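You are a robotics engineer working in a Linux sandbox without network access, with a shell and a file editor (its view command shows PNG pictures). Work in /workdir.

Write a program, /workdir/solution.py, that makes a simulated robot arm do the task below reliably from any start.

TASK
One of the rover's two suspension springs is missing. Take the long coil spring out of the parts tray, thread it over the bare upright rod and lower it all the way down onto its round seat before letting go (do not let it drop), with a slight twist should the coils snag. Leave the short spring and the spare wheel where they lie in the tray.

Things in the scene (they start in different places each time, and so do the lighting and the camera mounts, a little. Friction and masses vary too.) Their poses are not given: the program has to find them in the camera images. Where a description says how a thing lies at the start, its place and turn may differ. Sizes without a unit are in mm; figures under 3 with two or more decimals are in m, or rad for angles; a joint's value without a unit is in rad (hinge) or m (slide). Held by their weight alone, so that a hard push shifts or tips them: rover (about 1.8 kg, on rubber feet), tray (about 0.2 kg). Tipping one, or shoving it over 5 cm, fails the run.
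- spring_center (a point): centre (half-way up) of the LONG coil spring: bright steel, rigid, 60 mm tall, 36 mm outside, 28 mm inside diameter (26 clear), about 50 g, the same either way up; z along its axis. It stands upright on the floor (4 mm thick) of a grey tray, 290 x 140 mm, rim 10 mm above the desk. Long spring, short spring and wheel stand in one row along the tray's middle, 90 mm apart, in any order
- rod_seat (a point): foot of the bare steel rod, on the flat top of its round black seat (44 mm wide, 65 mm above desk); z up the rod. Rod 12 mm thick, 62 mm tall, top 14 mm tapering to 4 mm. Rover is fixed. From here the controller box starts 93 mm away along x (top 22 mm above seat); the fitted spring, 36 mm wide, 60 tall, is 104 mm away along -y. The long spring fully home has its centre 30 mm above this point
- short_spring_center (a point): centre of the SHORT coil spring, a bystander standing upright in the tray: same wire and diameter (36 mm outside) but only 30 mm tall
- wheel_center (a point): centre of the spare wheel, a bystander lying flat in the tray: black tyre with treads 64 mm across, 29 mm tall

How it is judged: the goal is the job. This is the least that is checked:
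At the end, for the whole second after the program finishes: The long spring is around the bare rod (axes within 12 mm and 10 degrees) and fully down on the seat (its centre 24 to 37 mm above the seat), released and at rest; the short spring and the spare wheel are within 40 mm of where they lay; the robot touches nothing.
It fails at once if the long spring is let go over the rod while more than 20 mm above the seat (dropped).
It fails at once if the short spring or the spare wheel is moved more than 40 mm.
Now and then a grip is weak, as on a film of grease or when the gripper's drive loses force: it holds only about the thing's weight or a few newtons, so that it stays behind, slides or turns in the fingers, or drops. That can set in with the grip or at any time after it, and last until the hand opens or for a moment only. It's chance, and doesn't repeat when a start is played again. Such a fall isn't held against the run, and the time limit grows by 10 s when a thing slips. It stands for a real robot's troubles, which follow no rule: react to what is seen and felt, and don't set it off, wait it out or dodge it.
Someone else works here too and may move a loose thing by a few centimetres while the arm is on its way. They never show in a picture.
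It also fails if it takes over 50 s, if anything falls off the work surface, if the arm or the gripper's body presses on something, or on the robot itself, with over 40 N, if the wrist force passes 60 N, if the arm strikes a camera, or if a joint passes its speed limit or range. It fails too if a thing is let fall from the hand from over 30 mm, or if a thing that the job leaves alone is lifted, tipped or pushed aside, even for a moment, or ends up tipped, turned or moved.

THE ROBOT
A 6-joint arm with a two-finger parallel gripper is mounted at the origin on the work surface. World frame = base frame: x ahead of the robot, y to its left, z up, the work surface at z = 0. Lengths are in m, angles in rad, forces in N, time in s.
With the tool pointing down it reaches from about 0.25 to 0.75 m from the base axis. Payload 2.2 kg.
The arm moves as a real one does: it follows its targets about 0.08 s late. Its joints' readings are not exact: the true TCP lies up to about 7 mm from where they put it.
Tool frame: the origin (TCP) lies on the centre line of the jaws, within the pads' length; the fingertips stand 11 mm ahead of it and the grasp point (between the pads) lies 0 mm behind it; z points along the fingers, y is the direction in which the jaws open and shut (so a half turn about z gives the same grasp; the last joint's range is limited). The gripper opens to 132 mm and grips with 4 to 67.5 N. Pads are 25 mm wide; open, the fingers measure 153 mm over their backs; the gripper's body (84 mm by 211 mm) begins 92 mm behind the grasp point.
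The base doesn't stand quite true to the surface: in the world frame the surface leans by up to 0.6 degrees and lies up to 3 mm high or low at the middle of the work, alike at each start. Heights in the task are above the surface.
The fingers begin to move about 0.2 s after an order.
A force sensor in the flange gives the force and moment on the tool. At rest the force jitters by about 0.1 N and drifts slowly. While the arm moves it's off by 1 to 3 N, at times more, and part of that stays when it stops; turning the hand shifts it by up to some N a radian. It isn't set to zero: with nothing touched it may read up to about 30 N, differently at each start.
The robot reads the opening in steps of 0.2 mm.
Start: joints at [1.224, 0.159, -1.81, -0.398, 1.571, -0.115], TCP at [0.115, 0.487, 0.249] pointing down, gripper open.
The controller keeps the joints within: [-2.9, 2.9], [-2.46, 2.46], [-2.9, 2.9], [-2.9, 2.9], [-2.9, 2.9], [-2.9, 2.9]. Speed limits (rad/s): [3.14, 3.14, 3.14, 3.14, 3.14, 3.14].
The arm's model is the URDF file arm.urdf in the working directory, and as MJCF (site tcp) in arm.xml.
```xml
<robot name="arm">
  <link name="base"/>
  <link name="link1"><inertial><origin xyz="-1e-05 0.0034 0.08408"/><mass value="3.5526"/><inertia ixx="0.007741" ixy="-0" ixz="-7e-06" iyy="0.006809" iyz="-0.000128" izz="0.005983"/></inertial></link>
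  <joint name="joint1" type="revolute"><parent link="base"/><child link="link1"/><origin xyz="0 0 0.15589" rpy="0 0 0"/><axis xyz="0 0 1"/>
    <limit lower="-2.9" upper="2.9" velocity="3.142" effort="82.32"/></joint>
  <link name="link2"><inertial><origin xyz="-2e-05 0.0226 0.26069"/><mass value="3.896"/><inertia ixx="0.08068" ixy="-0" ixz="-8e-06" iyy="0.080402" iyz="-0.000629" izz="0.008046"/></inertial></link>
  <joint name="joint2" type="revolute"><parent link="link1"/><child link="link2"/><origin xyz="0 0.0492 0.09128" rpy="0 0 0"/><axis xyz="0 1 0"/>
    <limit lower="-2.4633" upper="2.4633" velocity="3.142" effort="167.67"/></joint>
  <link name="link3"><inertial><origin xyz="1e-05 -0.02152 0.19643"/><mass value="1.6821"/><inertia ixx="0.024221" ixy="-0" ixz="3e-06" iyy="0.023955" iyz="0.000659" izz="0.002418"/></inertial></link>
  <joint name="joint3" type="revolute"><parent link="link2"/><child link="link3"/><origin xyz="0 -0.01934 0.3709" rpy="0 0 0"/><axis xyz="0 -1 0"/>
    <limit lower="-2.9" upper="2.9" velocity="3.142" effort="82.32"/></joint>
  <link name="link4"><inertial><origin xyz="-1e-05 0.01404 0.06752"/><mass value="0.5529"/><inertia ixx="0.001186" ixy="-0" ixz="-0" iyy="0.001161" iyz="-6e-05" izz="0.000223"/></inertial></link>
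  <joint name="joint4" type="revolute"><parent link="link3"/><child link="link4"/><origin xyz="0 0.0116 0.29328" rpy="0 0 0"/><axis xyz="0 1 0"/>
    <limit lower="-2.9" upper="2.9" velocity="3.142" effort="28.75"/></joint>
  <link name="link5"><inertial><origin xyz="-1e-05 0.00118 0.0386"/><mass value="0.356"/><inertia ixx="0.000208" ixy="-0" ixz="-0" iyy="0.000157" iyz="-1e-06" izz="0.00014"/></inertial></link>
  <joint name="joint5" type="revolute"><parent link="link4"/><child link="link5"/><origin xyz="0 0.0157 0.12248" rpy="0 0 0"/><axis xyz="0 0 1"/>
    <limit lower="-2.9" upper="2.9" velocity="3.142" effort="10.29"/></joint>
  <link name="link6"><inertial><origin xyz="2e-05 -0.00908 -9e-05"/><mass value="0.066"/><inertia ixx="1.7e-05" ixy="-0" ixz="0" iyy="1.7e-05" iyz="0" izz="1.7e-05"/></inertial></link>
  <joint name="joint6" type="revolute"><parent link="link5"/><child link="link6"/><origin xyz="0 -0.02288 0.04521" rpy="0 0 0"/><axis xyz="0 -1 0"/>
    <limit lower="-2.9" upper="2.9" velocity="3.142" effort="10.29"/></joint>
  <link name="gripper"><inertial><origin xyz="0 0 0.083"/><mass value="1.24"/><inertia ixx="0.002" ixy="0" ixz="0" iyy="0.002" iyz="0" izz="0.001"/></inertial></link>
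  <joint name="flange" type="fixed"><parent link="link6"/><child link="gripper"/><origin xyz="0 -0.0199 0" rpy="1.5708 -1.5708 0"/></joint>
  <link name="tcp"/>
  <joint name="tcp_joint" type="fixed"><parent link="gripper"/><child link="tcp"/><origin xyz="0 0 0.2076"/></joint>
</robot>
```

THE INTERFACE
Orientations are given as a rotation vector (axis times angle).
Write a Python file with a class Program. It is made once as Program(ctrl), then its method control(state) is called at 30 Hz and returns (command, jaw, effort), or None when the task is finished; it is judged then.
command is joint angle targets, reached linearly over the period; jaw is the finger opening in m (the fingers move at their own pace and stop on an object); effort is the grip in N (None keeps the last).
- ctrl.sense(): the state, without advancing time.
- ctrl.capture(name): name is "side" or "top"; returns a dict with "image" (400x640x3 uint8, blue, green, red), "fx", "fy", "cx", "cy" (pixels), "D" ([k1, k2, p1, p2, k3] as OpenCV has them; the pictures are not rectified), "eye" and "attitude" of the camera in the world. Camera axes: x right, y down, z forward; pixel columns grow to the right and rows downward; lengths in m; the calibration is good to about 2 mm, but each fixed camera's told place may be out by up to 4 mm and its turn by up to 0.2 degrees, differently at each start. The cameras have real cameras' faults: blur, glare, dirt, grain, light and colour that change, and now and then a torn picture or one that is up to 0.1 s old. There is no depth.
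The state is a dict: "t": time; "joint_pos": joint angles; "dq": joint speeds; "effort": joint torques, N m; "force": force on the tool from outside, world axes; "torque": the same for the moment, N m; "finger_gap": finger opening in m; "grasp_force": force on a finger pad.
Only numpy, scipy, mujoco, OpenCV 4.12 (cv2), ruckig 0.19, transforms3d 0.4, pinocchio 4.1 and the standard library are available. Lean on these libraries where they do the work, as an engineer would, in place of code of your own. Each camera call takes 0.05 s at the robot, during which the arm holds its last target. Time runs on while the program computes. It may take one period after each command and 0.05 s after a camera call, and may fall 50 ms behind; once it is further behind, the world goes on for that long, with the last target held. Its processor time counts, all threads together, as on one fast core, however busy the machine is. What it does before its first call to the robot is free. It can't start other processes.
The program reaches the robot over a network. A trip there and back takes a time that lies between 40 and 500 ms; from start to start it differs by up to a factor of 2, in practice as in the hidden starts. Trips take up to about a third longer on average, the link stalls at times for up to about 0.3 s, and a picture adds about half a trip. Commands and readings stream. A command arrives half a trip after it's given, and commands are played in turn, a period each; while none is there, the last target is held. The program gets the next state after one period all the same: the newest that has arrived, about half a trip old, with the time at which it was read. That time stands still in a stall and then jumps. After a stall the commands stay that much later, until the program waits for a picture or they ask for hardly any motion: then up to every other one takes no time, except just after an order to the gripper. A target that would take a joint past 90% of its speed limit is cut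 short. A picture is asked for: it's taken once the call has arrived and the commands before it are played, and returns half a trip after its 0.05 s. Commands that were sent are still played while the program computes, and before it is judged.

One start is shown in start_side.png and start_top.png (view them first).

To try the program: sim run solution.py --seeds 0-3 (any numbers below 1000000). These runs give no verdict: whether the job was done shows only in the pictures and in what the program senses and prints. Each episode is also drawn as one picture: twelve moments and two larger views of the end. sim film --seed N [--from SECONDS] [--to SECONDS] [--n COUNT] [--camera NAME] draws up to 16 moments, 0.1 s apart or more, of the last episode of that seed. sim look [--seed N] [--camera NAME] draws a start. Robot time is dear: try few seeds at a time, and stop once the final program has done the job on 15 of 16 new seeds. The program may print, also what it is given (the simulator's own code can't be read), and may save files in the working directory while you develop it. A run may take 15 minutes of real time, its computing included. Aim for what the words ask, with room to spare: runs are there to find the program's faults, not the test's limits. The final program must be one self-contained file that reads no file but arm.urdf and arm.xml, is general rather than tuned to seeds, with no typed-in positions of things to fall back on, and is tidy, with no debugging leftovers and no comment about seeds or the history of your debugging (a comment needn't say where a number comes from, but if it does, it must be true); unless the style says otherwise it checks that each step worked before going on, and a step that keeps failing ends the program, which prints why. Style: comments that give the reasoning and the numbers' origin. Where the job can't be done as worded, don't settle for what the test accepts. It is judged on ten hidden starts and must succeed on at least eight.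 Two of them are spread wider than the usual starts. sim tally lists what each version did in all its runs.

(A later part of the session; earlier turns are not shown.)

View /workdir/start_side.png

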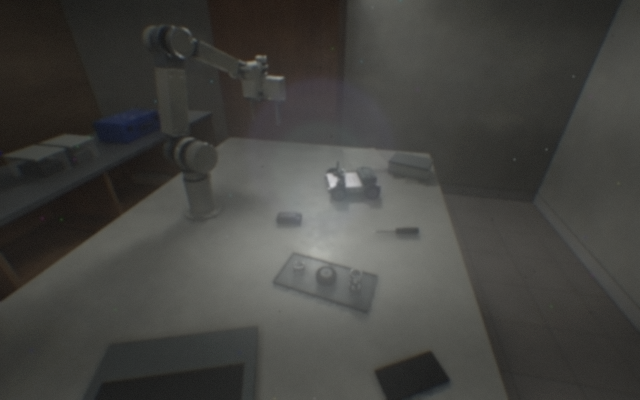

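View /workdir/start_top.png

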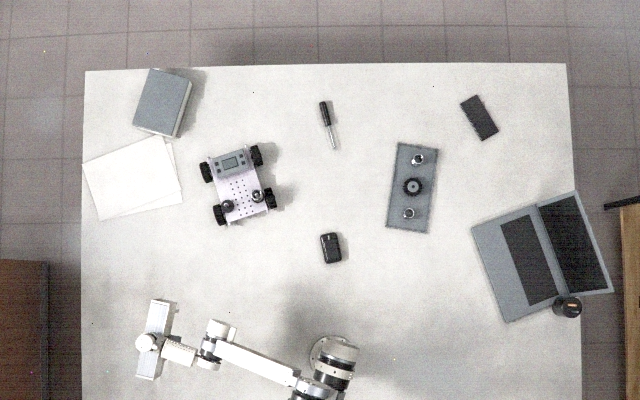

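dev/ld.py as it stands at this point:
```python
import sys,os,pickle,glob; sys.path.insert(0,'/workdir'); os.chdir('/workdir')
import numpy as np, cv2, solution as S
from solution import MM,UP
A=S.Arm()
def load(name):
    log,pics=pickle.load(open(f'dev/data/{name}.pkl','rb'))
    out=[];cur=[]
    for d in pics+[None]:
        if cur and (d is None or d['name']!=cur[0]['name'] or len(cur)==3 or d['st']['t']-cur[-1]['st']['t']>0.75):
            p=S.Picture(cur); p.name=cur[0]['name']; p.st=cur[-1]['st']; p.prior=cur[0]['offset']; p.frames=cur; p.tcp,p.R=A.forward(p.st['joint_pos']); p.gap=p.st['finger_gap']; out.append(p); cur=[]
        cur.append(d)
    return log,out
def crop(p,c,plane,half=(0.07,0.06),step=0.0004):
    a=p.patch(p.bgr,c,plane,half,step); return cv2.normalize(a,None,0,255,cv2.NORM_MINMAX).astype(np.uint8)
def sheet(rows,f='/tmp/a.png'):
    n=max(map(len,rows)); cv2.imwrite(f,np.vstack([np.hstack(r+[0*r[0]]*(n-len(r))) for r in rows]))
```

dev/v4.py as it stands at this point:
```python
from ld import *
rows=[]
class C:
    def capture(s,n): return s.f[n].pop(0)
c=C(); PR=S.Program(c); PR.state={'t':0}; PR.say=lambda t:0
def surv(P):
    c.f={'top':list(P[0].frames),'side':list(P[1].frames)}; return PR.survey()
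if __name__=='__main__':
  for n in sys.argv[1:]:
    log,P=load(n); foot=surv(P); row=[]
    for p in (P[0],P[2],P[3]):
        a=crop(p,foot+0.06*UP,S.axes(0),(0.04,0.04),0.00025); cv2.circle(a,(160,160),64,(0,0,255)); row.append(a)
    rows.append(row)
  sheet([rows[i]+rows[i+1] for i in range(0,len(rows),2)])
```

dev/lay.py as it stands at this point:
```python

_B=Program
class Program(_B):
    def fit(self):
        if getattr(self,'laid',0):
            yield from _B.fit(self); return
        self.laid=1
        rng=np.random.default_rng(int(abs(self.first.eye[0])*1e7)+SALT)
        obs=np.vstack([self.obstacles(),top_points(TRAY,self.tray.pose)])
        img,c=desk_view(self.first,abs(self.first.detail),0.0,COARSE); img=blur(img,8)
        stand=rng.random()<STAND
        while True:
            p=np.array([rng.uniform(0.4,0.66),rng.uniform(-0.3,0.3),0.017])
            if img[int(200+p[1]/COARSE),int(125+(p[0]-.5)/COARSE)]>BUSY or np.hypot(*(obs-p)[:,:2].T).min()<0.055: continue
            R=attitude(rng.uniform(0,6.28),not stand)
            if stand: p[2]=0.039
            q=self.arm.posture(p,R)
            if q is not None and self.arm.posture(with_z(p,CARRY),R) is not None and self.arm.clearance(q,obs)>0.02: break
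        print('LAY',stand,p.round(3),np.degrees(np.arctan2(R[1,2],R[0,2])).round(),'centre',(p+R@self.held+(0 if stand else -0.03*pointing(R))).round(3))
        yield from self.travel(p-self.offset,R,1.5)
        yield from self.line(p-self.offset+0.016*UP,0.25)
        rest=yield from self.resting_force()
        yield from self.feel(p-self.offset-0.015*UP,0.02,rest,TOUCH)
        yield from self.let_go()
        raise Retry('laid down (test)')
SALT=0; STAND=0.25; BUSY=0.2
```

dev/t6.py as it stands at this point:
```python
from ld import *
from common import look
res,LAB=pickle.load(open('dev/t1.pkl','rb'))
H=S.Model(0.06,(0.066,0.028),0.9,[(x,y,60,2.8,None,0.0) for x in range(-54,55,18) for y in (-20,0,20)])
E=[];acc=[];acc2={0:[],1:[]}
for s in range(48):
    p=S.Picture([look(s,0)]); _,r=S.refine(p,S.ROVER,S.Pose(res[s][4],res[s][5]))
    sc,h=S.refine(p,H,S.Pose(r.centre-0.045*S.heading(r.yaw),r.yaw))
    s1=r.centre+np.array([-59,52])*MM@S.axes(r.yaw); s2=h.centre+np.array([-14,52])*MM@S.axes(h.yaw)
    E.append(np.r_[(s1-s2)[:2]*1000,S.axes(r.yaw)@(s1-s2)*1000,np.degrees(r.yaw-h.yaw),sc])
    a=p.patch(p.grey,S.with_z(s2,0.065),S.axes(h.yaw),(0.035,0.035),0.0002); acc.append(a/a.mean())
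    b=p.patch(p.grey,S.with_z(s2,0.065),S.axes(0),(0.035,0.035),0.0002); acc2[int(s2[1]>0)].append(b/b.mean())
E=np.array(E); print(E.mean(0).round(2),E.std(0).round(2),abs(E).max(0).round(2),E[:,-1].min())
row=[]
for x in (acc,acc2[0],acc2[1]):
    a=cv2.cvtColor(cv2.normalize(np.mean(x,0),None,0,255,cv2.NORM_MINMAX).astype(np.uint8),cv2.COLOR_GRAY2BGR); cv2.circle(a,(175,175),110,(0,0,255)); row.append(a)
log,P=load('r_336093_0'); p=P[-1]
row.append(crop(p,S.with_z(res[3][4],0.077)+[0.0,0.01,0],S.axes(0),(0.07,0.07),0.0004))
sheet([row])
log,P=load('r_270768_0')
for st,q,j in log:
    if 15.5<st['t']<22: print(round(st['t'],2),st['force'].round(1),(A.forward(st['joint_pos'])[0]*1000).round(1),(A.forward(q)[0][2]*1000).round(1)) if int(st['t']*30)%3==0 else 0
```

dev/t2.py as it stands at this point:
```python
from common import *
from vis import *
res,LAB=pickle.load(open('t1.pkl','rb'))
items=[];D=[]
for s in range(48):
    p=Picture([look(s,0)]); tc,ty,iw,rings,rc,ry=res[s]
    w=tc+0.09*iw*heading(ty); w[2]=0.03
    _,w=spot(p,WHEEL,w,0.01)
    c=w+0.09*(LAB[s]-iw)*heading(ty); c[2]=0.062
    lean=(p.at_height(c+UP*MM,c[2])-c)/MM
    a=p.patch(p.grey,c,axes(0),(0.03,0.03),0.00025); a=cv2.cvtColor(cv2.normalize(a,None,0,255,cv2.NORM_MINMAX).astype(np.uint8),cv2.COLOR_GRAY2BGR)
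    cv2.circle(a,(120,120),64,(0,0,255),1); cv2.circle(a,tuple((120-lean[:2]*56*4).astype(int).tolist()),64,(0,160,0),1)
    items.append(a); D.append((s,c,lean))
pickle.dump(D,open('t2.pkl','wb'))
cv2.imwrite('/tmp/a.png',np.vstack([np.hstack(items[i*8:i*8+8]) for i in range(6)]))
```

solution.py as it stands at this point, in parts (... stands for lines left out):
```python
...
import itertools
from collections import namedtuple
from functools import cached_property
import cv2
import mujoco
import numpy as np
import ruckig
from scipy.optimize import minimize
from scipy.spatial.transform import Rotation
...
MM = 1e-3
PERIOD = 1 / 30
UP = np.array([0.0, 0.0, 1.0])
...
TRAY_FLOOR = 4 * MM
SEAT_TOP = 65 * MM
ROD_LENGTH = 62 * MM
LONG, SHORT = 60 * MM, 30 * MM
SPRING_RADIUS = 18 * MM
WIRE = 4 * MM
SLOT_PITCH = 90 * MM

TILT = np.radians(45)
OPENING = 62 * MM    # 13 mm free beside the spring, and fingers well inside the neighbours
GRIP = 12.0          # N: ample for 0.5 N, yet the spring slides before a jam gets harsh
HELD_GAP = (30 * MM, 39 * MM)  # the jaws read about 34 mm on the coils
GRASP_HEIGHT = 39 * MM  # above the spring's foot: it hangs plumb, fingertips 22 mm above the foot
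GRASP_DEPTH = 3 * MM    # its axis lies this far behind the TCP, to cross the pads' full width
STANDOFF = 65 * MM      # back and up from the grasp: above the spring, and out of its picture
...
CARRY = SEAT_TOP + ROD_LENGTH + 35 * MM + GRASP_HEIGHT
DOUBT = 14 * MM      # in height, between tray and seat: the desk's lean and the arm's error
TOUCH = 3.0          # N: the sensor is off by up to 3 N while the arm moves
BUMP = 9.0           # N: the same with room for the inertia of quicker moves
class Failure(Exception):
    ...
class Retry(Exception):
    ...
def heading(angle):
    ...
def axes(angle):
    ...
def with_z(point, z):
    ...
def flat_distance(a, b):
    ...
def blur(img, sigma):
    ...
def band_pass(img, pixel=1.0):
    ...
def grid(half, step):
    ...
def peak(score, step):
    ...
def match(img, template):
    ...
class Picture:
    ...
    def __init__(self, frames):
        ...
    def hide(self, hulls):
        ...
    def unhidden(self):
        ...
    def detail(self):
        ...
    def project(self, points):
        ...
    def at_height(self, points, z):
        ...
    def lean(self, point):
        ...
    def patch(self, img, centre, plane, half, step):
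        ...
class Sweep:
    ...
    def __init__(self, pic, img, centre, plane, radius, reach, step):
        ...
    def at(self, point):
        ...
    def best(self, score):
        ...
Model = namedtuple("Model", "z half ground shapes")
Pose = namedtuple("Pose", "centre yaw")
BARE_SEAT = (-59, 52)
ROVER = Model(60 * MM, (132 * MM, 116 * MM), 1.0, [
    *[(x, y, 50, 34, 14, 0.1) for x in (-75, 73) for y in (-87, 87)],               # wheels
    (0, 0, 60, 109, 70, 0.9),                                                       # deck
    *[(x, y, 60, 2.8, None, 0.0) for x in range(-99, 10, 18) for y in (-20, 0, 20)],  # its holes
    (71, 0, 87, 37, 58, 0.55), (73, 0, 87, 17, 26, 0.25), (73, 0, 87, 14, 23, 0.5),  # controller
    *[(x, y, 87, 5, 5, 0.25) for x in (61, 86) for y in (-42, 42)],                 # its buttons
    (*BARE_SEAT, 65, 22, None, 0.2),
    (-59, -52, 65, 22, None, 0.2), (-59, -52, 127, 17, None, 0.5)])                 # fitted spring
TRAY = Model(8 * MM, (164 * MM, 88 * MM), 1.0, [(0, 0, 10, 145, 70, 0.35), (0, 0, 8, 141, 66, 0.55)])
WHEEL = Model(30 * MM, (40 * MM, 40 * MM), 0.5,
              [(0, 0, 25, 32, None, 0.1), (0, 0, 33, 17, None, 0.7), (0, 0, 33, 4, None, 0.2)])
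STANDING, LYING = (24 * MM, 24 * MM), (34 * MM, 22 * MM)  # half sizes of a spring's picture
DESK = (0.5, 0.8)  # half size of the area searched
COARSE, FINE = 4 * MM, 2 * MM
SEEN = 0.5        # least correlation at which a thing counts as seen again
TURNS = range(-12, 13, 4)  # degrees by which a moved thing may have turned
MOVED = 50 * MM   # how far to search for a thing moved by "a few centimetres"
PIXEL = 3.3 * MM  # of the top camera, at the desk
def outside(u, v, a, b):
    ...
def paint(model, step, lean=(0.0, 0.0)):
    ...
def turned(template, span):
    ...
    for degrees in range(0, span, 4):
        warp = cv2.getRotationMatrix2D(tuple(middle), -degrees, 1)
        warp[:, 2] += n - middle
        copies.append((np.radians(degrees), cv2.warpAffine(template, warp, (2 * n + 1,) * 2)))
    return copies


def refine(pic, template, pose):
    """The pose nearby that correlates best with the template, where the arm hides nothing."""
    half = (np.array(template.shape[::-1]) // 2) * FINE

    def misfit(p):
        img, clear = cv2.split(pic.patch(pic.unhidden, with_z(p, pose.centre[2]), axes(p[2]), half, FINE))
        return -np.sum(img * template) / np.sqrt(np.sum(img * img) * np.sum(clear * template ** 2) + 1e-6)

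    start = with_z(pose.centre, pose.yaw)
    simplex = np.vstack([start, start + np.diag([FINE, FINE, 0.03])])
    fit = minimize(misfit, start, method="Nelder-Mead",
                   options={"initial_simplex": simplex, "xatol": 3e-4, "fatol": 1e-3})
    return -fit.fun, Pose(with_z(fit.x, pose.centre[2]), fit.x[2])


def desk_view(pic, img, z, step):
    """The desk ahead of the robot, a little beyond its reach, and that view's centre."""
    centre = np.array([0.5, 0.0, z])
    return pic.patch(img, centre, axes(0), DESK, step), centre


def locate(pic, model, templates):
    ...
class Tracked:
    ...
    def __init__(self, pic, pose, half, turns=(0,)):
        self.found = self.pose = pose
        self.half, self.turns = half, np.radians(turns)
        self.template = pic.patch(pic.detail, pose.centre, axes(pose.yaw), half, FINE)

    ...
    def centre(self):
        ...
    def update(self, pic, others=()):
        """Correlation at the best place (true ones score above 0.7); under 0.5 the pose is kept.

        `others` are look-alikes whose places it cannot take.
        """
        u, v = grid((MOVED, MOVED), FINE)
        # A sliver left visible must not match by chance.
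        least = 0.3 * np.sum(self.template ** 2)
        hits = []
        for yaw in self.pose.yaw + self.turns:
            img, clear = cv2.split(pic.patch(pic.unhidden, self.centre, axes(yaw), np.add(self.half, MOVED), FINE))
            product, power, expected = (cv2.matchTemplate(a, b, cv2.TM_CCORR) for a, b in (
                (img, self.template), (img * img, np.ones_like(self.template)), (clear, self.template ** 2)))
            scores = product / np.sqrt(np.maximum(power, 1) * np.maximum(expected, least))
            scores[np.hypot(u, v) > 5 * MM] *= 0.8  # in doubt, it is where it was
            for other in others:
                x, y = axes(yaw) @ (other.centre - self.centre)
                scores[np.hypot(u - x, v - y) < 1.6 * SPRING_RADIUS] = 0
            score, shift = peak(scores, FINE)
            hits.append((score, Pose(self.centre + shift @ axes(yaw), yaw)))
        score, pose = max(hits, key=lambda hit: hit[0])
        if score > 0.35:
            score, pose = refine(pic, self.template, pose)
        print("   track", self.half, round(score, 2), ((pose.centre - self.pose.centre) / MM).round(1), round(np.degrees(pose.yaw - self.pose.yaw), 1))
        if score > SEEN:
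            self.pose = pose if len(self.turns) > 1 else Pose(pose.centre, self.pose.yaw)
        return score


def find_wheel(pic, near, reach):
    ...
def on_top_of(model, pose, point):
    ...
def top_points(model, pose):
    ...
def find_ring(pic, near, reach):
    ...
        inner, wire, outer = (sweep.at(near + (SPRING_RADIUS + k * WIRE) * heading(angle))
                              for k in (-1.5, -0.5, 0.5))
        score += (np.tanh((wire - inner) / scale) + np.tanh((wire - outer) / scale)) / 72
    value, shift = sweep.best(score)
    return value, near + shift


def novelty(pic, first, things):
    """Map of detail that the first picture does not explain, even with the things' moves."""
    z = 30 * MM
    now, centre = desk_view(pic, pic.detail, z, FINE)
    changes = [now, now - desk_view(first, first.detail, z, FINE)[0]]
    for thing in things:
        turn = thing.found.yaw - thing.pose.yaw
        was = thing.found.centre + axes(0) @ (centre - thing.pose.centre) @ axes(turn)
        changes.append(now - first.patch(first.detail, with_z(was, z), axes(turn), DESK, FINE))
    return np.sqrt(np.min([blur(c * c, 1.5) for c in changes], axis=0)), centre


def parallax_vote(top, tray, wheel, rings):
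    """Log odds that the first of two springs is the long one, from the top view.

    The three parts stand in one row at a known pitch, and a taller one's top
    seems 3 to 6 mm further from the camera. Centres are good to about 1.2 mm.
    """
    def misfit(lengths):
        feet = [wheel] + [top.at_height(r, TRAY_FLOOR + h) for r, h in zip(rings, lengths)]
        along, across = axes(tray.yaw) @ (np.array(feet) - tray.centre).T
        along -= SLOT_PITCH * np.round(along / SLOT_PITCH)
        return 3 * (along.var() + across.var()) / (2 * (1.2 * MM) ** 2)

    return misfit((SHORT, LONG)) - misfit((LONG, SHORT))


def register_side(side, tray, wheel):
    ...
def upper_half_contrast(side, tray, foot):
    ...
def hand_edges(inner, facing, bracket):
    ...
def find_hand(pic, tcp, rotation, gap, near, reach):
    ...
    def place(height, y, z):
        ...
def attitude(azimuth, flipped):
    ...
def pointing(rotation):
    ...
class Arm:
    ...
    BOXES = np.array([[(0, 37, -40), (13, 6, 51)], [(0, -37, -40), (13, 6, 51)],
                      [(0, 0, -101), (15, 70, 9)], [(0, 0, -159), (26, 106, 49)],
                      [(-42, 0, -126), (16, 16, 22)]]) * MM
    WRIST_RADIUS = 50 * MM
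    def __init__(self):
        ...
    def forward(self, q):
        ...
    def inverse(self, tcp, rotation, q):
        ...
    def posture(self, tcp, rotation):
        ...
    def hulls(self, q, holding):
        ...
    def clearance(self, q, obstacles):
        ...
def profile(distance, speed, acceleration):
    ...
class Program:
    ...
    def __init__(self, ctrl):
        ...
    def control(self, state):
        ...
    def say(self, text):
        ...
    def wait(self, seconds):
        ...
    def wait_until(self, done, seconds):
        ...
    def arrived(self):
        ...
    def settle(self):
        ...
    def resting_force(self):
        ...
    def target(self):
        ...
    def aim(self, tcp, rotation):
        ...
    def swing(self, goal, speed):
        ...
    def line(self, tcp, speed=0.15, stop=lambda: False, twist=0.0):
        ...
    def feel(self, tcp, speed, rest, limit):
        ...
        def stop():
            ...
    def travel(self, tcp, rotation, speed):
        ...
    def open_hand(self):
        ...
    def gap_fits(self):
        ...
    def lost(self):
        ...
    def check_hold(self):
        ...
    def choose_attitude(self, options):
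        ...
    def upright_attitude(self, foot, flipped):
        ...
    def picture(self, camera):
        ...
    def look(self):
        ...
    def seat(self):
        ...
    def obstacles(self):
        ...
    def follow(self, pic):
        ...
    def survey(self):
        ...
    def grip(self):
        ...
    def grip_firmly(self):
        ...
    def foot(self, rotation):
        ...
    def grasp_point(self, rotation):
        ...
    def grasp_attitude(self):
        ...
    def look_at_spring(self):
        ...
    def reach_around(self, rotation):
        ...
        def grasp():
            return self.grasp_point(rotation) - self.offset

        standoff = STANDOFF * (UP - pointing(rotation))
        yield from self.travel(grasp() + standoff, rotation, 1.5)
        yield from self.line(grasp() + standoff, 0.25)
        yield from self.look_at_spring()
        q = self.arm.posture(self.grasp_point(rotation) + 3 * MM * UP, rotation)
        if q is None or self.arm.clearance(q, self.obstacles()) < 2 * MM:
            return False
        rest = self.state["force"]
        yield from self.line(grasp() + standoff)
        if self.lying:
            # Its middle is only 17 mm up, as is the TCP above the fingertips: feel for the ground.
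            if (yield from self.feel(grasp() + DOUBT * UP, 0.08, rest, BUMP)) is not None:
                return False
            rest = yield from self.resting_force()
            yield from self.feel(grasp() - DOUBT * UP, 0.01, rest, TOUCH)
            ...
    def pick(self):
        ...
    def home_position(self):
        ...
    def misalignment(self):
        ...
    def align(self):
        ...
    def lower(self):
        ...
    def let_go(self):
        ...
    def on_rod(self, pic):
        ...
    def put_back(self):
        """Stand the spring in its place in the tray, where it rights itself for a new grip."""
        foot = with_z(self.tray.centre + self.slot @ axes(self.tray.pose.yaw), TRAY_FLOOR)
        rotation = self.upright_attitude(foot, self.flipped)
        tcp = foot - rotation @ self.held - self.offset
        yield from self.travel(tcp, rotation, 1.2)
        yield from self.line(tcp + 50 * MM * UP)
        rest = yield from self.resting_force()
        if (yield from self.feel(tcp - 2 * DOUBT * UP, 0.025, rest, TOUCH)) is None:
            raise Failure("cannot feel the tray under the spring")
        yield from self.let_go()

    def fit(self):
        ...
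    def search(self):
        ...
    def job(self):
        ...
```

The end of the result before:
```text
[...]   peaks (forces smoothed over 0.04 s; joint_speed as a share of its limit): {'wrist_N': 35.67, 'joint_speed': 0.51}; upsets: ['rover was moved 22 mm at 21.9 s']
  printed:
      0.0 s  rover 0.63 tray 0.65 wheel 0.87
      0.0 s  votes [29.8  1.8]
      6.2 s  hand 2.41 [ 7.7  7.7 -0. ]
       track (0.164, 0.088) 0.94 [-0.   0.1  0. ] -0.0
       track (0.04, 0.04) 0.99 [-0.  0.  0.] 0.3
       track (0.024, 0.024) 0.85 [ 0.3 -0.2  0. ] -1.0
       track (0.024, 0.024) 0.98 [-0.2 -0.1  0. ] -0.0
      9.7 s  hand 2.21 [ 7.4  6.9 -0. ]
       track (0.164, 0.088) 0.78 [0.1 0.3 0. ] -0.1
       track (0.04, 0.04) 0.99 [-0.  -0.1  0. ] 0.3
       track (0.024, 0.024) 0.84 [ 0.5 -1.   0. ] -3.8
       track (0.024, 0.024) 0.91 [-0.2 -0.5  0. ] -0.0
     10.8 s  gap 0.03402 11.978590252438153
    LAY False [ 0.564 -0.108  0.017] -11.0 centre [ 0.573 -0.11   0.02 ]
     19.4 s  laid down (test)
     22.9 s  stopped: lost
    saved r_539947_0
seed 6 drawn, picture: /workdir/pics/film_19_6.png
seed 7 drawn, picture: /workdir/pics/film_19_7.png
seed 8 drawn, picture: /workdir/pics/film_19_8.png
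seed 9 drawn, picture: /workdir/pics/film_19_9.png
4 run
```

```bash
cd /workdir; python - <<'E'
s=open('solution.py').read()
def rep(a,b):
    global s
    assert s.count(a)==1,(s.count(a),a); s=s.replace(a,b)
i=s.index("def refine(");j=s.index("def desk_view")
s=s[:i]+'''def refine(pic, template, pose, turning=True):
    """The pose nearby that correlates best with the template, where the arm hides nothing."""
    half = np.array(template.shape[::-1]) // 2 * FINE

    def shifted(p):
        return Pose(pose.centre + with_z(p, 0), pose.yaw + (p[2] if turning else 0))

    def misfit(p):
        centre, yaw = shifted(p)
        img, clear = cv2.split(pic.patch(pic.unhidden, centre, axes(yaw), half, FINE))
        return -np.sum(img * template) / np.sqrt(np.sum(img * img) * np.sum(clear * template ** 2) + 1e-6)

    steps = np.diag([FINE, FINE, 0.03] if turning else [FINE, FINE])
    fit = minimize(misfit, 0 * steps[0], method="Nelder-Mead",
                   options={"initial_simplex": np.vstack([0 * steps[0], steps]), "xatol": 3e-4, "fatol": 1e-3})
    return -fit.fun, shifted(fit.x)


'''+s[j:]
rep("score, pose = refine(pic, self.template, pose)","score, pose = refine(pic, self.template, pose, len(self.turns) > 1)")
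rep("self.pose = pose if len(self.turns) > 1 else Pose(pose.centre, self.pose.yaw)","self.pose = pose")
rep("grasp() - DOUBT * UP, 0.01,","grasp() - DOUBT * UP, 0.006,")
rep("2 * DOUBT * UP, 0.025,","2 * DOUBT * UP, 0.015,")
open('solution.py','w').write(s)
s=open('dev/lay.py').read()
s=s.replace("while True:","for it in range(3000):").replace(">BUSY",">np.percentile(img[100:300,90:170],45)").replace("0.015*UP,0.02,","0.015*UP,0.008,")
open('dev/lay.py','w').write(s)
E
cat > dev/n1.py <<'E'
from ld import *
from v4 import surv,PR
T={'r_134981_0':(0.543,0.021,0.017),'r_916729_0':(0.405,-0.282,0.06),'r_539947_0':(0.573,-0.11,0.017),'r_336093_0':(0.575,0.29,0.077)}
rows=[];big=[]
for n,t in T.items():
    log,P=load(n); surv(P); p=P[-1]
    PR.rover.update(p); PR.tray.update(p)
    N,c=S.novelty(p,P[0],[PR.rover,PR.tray])
    big.append(cv2.cvtColor(np.clip(N[100:700,100:450]*200,0,255).astype(np.uint8),cv2.COLOR_GRAY2BGR))
    rows.append(crop(p,np.array(t),S.axes(0),(0.0524,0.0524),0.0003)[:350,:350])
cv2.imwrite('/tmp/a.png',np.vstack([np.hstack(big),np.hstack(rows)]))
E
python dev/n1.py
```

View /tmp/a.png

```text
   track (0.132, 0.116) 1.0 [0. 0. 0.] 0.0
   track (0.164, 0.088) 0.95 [0. 0. 0.] 0.0
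   track (0.132, 0.116) 1.0 [0. 0. 0.] 0.0
   track (0.164, 0.088) 0.96 [0. 0. 0.] 0.0
   track (0.132, 0.116) 0.93 [-19.2 -10.7   0. ] -0.0
   track (0.164, 0.088) 0.92 [-0. -0.  0.] -0.0
   track (0.132, 0.116) 0.84 [-12.6  21.5   0. ] 0.0
   track (0.164, 0.088) 0.94 [-0.  -0.1  0. ] 0.0
```

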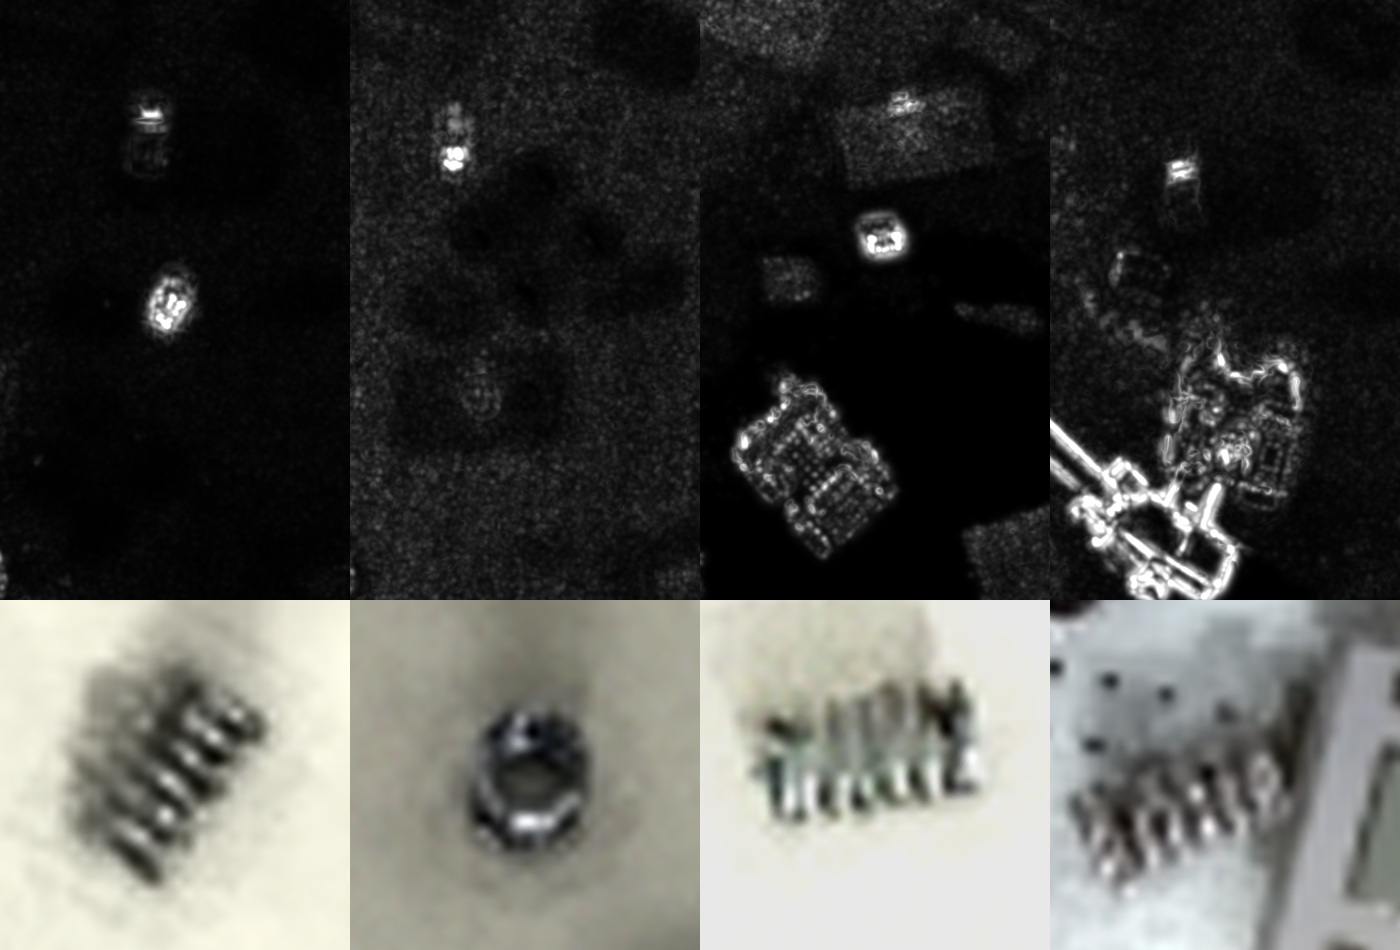

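```bash
cd /workdir; python - <<'E'
s=open('solution.py').read()
def rep(a,b):
    global s
    assert s.count(a)==1,(s.count(a),a); s=s.replace(a,b)
i=s.index("def novelty(");j=s.index("def parallax_vote")
s=s[:i]+'''def find_new(pic, first, things):
    """Places of the three strongest spring-sized patches of detail that the first picture lacks."""
    z = 30 * MM
    now, centre = desk_view(pic, pic.detail * pic.clear, z, FINE)
    changes = [now, now - desk_view(first, first.detail, z, FINE)[0]]
    for thing in things:  # a thing that was moved takes its detail along
        turn = thing.found.yaw - thing.pose.yaw
        was = thing.found.centre + axes(0) @ (centre - thing.centre) @ axes(turn)
        changes.append(now - first.patch(first.detail, with_z(was, z), axes(turn), DESK, FINE))
    novelty = blur(np.sqrt(np.min([blur(c * c, 1.5) for c in changes], axis=0)), 11 * MM / FINE)
    u, v = grid(DESK, FINE)
    places = []
    for _ in range(3):
        strength, (x, y) = peak(novelty, FINE)
        novelty[np.hypot(u - x, v - y) < 45 * MM] = 0
        places.append((strength, centre + (x, y, 0)))
    return places


def fine_detail(pic):
    """Contrast at the scale of the wire, too fine for a shadow to have much of it."""
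    return (blur(pic.grey, 0.4) - blur(pic.grey, 1.2)) / (blur(pic.grey, 6) + 10)


def fit_lying(pic, near):
    """Score and pose of a lying spring: a 60 x 36 mm patch of stripes across its axis."""
    half, reach = (40 * MM, 26 * MM), 18 * MM
    u, v = grid(half, MM)
    body = ((abs(u) < LONG / 2) & (abs(v) < SPRING_RADIUS)).astype(np.float32)
    detail, hits = fine_detail(pic), []
    for yaw in np.radians(np.arange(0, 180, 5)):
        img = pic.patch(detail, near, axes(yaw), np.add(half, reach), MM)
        img = np.tanh(img / (2 * img.std()))
        # Stripes keep their phase along the spring, but not across it, where they curve.
        phase = 2 * np.pi * MM / COIL_PITCH * np.arange(img.shape[1], dtype=np.float32)
        stripes = np.hypot(*(cv2.blur(img * wave(phase), (54, 5)) for wave in (np.cos, np.sin)))
        stripes = cv2.blur(stripes, (1, 30))[len(u) // 2:-(len(u) // 2), len(u.T) // 2:-(len(u.T) // 2)]
        outline = match(blur(abs(img), 2), body)
        score, shift = peak(outline * stripes, MM)
        hits.append((score, Pose(near + shift @ axes(yaw), yaw)))
    return max(hits, key=lambda hit: hit[0])


def fit_standing(pic, near):
    """Score and middle of a standing spring on any background: a tube seen nearly end on."""
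    half, reach = (28 * MM, 28 * MM), 18 * MM
    u, v = grid(half, MM)
    lean = pic.lean(near)
    tube = np.max([abs(np.hypot(u - lean[0] * z, v - lean[1] * z) - 16 * MM) < 3 * MM
                   for z in np.linspace(-LONG / 2, LONG / 2, 7)], axis=0)
    img = pic.patch(fine_detail(pic), near, axes(0), np.add(half, reach), MM)
    score, shift = peak(match(blur(abs(np.tanh(img / (2 * img.std()))), 2), blur(tube.astype(np.float32), 2)), MM)
    return score, near + with_z(shift, 0)


'''+s[j:]
rep("TILT = np.r","COIL_PITCH = 10.8 * MM  # measured on top pictures of the spring lying down\n\nTILT = np.r")
open('solution.py','w').write(s)
E
cat > dev/n1.py <<'E'
from ld import *
from v4 import surv,PR
import io,contextlib,time
rows=[]
for n in sys.argv[1:]:
  log,P=load(n); surv(P); ps=[p for p in P[2:] if p.name=='top' and abs(p.R[2,0])<0.1] or [P[-1]]
  for p in ps:
    p.hide(A.hulls(p.st['joint_pos'],False))
    with contextlib.redirect_stdout(io.StringIO()): PR.rover.update(p); PR.tray.update(p)
    t=time.process_time(); row=[]
    for st,c in S.find_new(p,P[0],[PR.rover,PR.tray]):
        sl,L=S.fit_lying(p,c); ss,U=S.fit_standing(p,c); sr,Rg=S.find_ring(p,p.at_height(U,0.06),0.012)
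        print(n,'new %.2f'%st,c.round(3),'lying %.3f'%sl,L.centre.round(3),round(np.degrees(L.yaw)),'stand %.2f'%ss,U.round(3),'ring %.2f'%sr,Rg.round(3))
        a=crop(p,c,S.axes(0),(0.05,0.05),0.0004); px=lambda x:np.round((x-c)[...,:2]/0.0004+125).astype(int)
        cv2.polylines(a,[px(L.centre+np.array([(30,18),(30,-18),(-30,-18),(-30,18)])*MM@S.axes(L.yaw))],True,(0,0,255)); cv2.circle(a,px(U).tolist(),45,(0,200,0)); row.append(a)
    print(time.process_time()-t); rows.append(row)
sheet([sum(rows[i:i+2],[]) for i in range(0,len(rows),2)])
E
python dev/n1.py r_134981_0 r_916729_0 r_539947_0 r_336093_0
```

View /tmp/a.png

```text
r_134981_0 new 1.18 [0.53  0.042 0.03 ] lying 0.184 [0.54  0.026 0.03 ] 105 stand 0.33 [0.53  0.024 0.03 ] ring 0.36 [0.538 0.019 0.06 ]
r_134981_0 new 1.10 [0.558 0.006 0.03 ] lying 0.179 [0.542 0.021 0.03 ] 100 stand 0.42 [0.55  0.012 0.03 ] ring 0.36 [0.538 0.019 0.06 ]
r_134981_0 new 0.75 [ 0.514 -0.004  0.03 ] lying 0.075 [0.529 0.017 0.03 ] 100 stand 0.29 [0.532 0.01  0.03 ] ring 0.36 [0.538 0.019 0.06 ]
0.5363167870000001
r_916729_0 new 1.31 [ 0.41  -0.284  0.03 ] lying 0.096 [ 0.41  -0.286  0.03 ] 105 stand 0.82 [ 0.408 -0.286  0.03 ] ring 0.28 [ 0.407 -0.285  0.06 ]
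r_916729_0 new 0.47 [ 0.412 -0.352  0.03 ] lying 0.022 [ 0.399 -0.367  0.03 ] 0 stand 0.34 [ 0.406 -0.37   0.03 ] ring 0.03 [ 0.406 -0.374  0.06 ]
r_916729_0 new 0.37 [0.254 0.674 0.03 ] lying 0.034 [0.264 0.688 0.03 ] 105 stand 0.26 [0.267 0.677 0.03 ] ring 0.04 [0.271 0.669 0.06 ]
0.4656392300000003
r_539947_0 new 1.27 [ 0.592 -0.124  0.03 ] lying 0.095 [ 0.576 -0.115  0.03 ] 155 stand 0.58 [ 0.583 -0.118  0.03 ] ring 0.21 [ 0.585 -0.122  0.06 ]
r_539947_0 new 1.16 [ 0.544 -0.112  0.03 ] lying 0.086 [ 0.567 -0.111  0.03 ] 145 stand 0.55 [ 0.555 -0.113  0.03 ] ring 0.25 [ 0.543 -0.1    0.06 ]
r_539947_0 new 0.74 [0.288 0.284 0.03 ] lying 0.033 [0.295 0.281 0.03 ] 125 stand 0.29 [0.276 0.281 0.03 ] ring 0.07 [0.269 0.288 0.06 ]
0.5189351669999995
r_336093_0 new 1.01 [0.552 0.308 0.03 ] lying 0.120 [0.569 0.306 0.03 ] 0 stand 0.46 [0.552 0.304 0.03 ] ring 0.25 [0.539 0.294 0.06 ]
r_336093_0 new 0.97 [ 0.026 -0.078  0.03 ] lying 0.032 [ 0.048 -0.065  0.03 ] 165 stand 0.31 [ 0.044 -0.069  0.03 ] ring 0.11 [ 0.06  -0.056  0.06 ]
r_336093_0 new 0.95 [ 0.058 -0.04   0.03 ] lying 0.033 [ 0.061 -0.063  0.03 ] 150 stand 0.34 [ 0.064 -0.05   0.03 ] ring 0.12 [ 0.064 -0.039  0.06 ]
0.5171395939999996
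```

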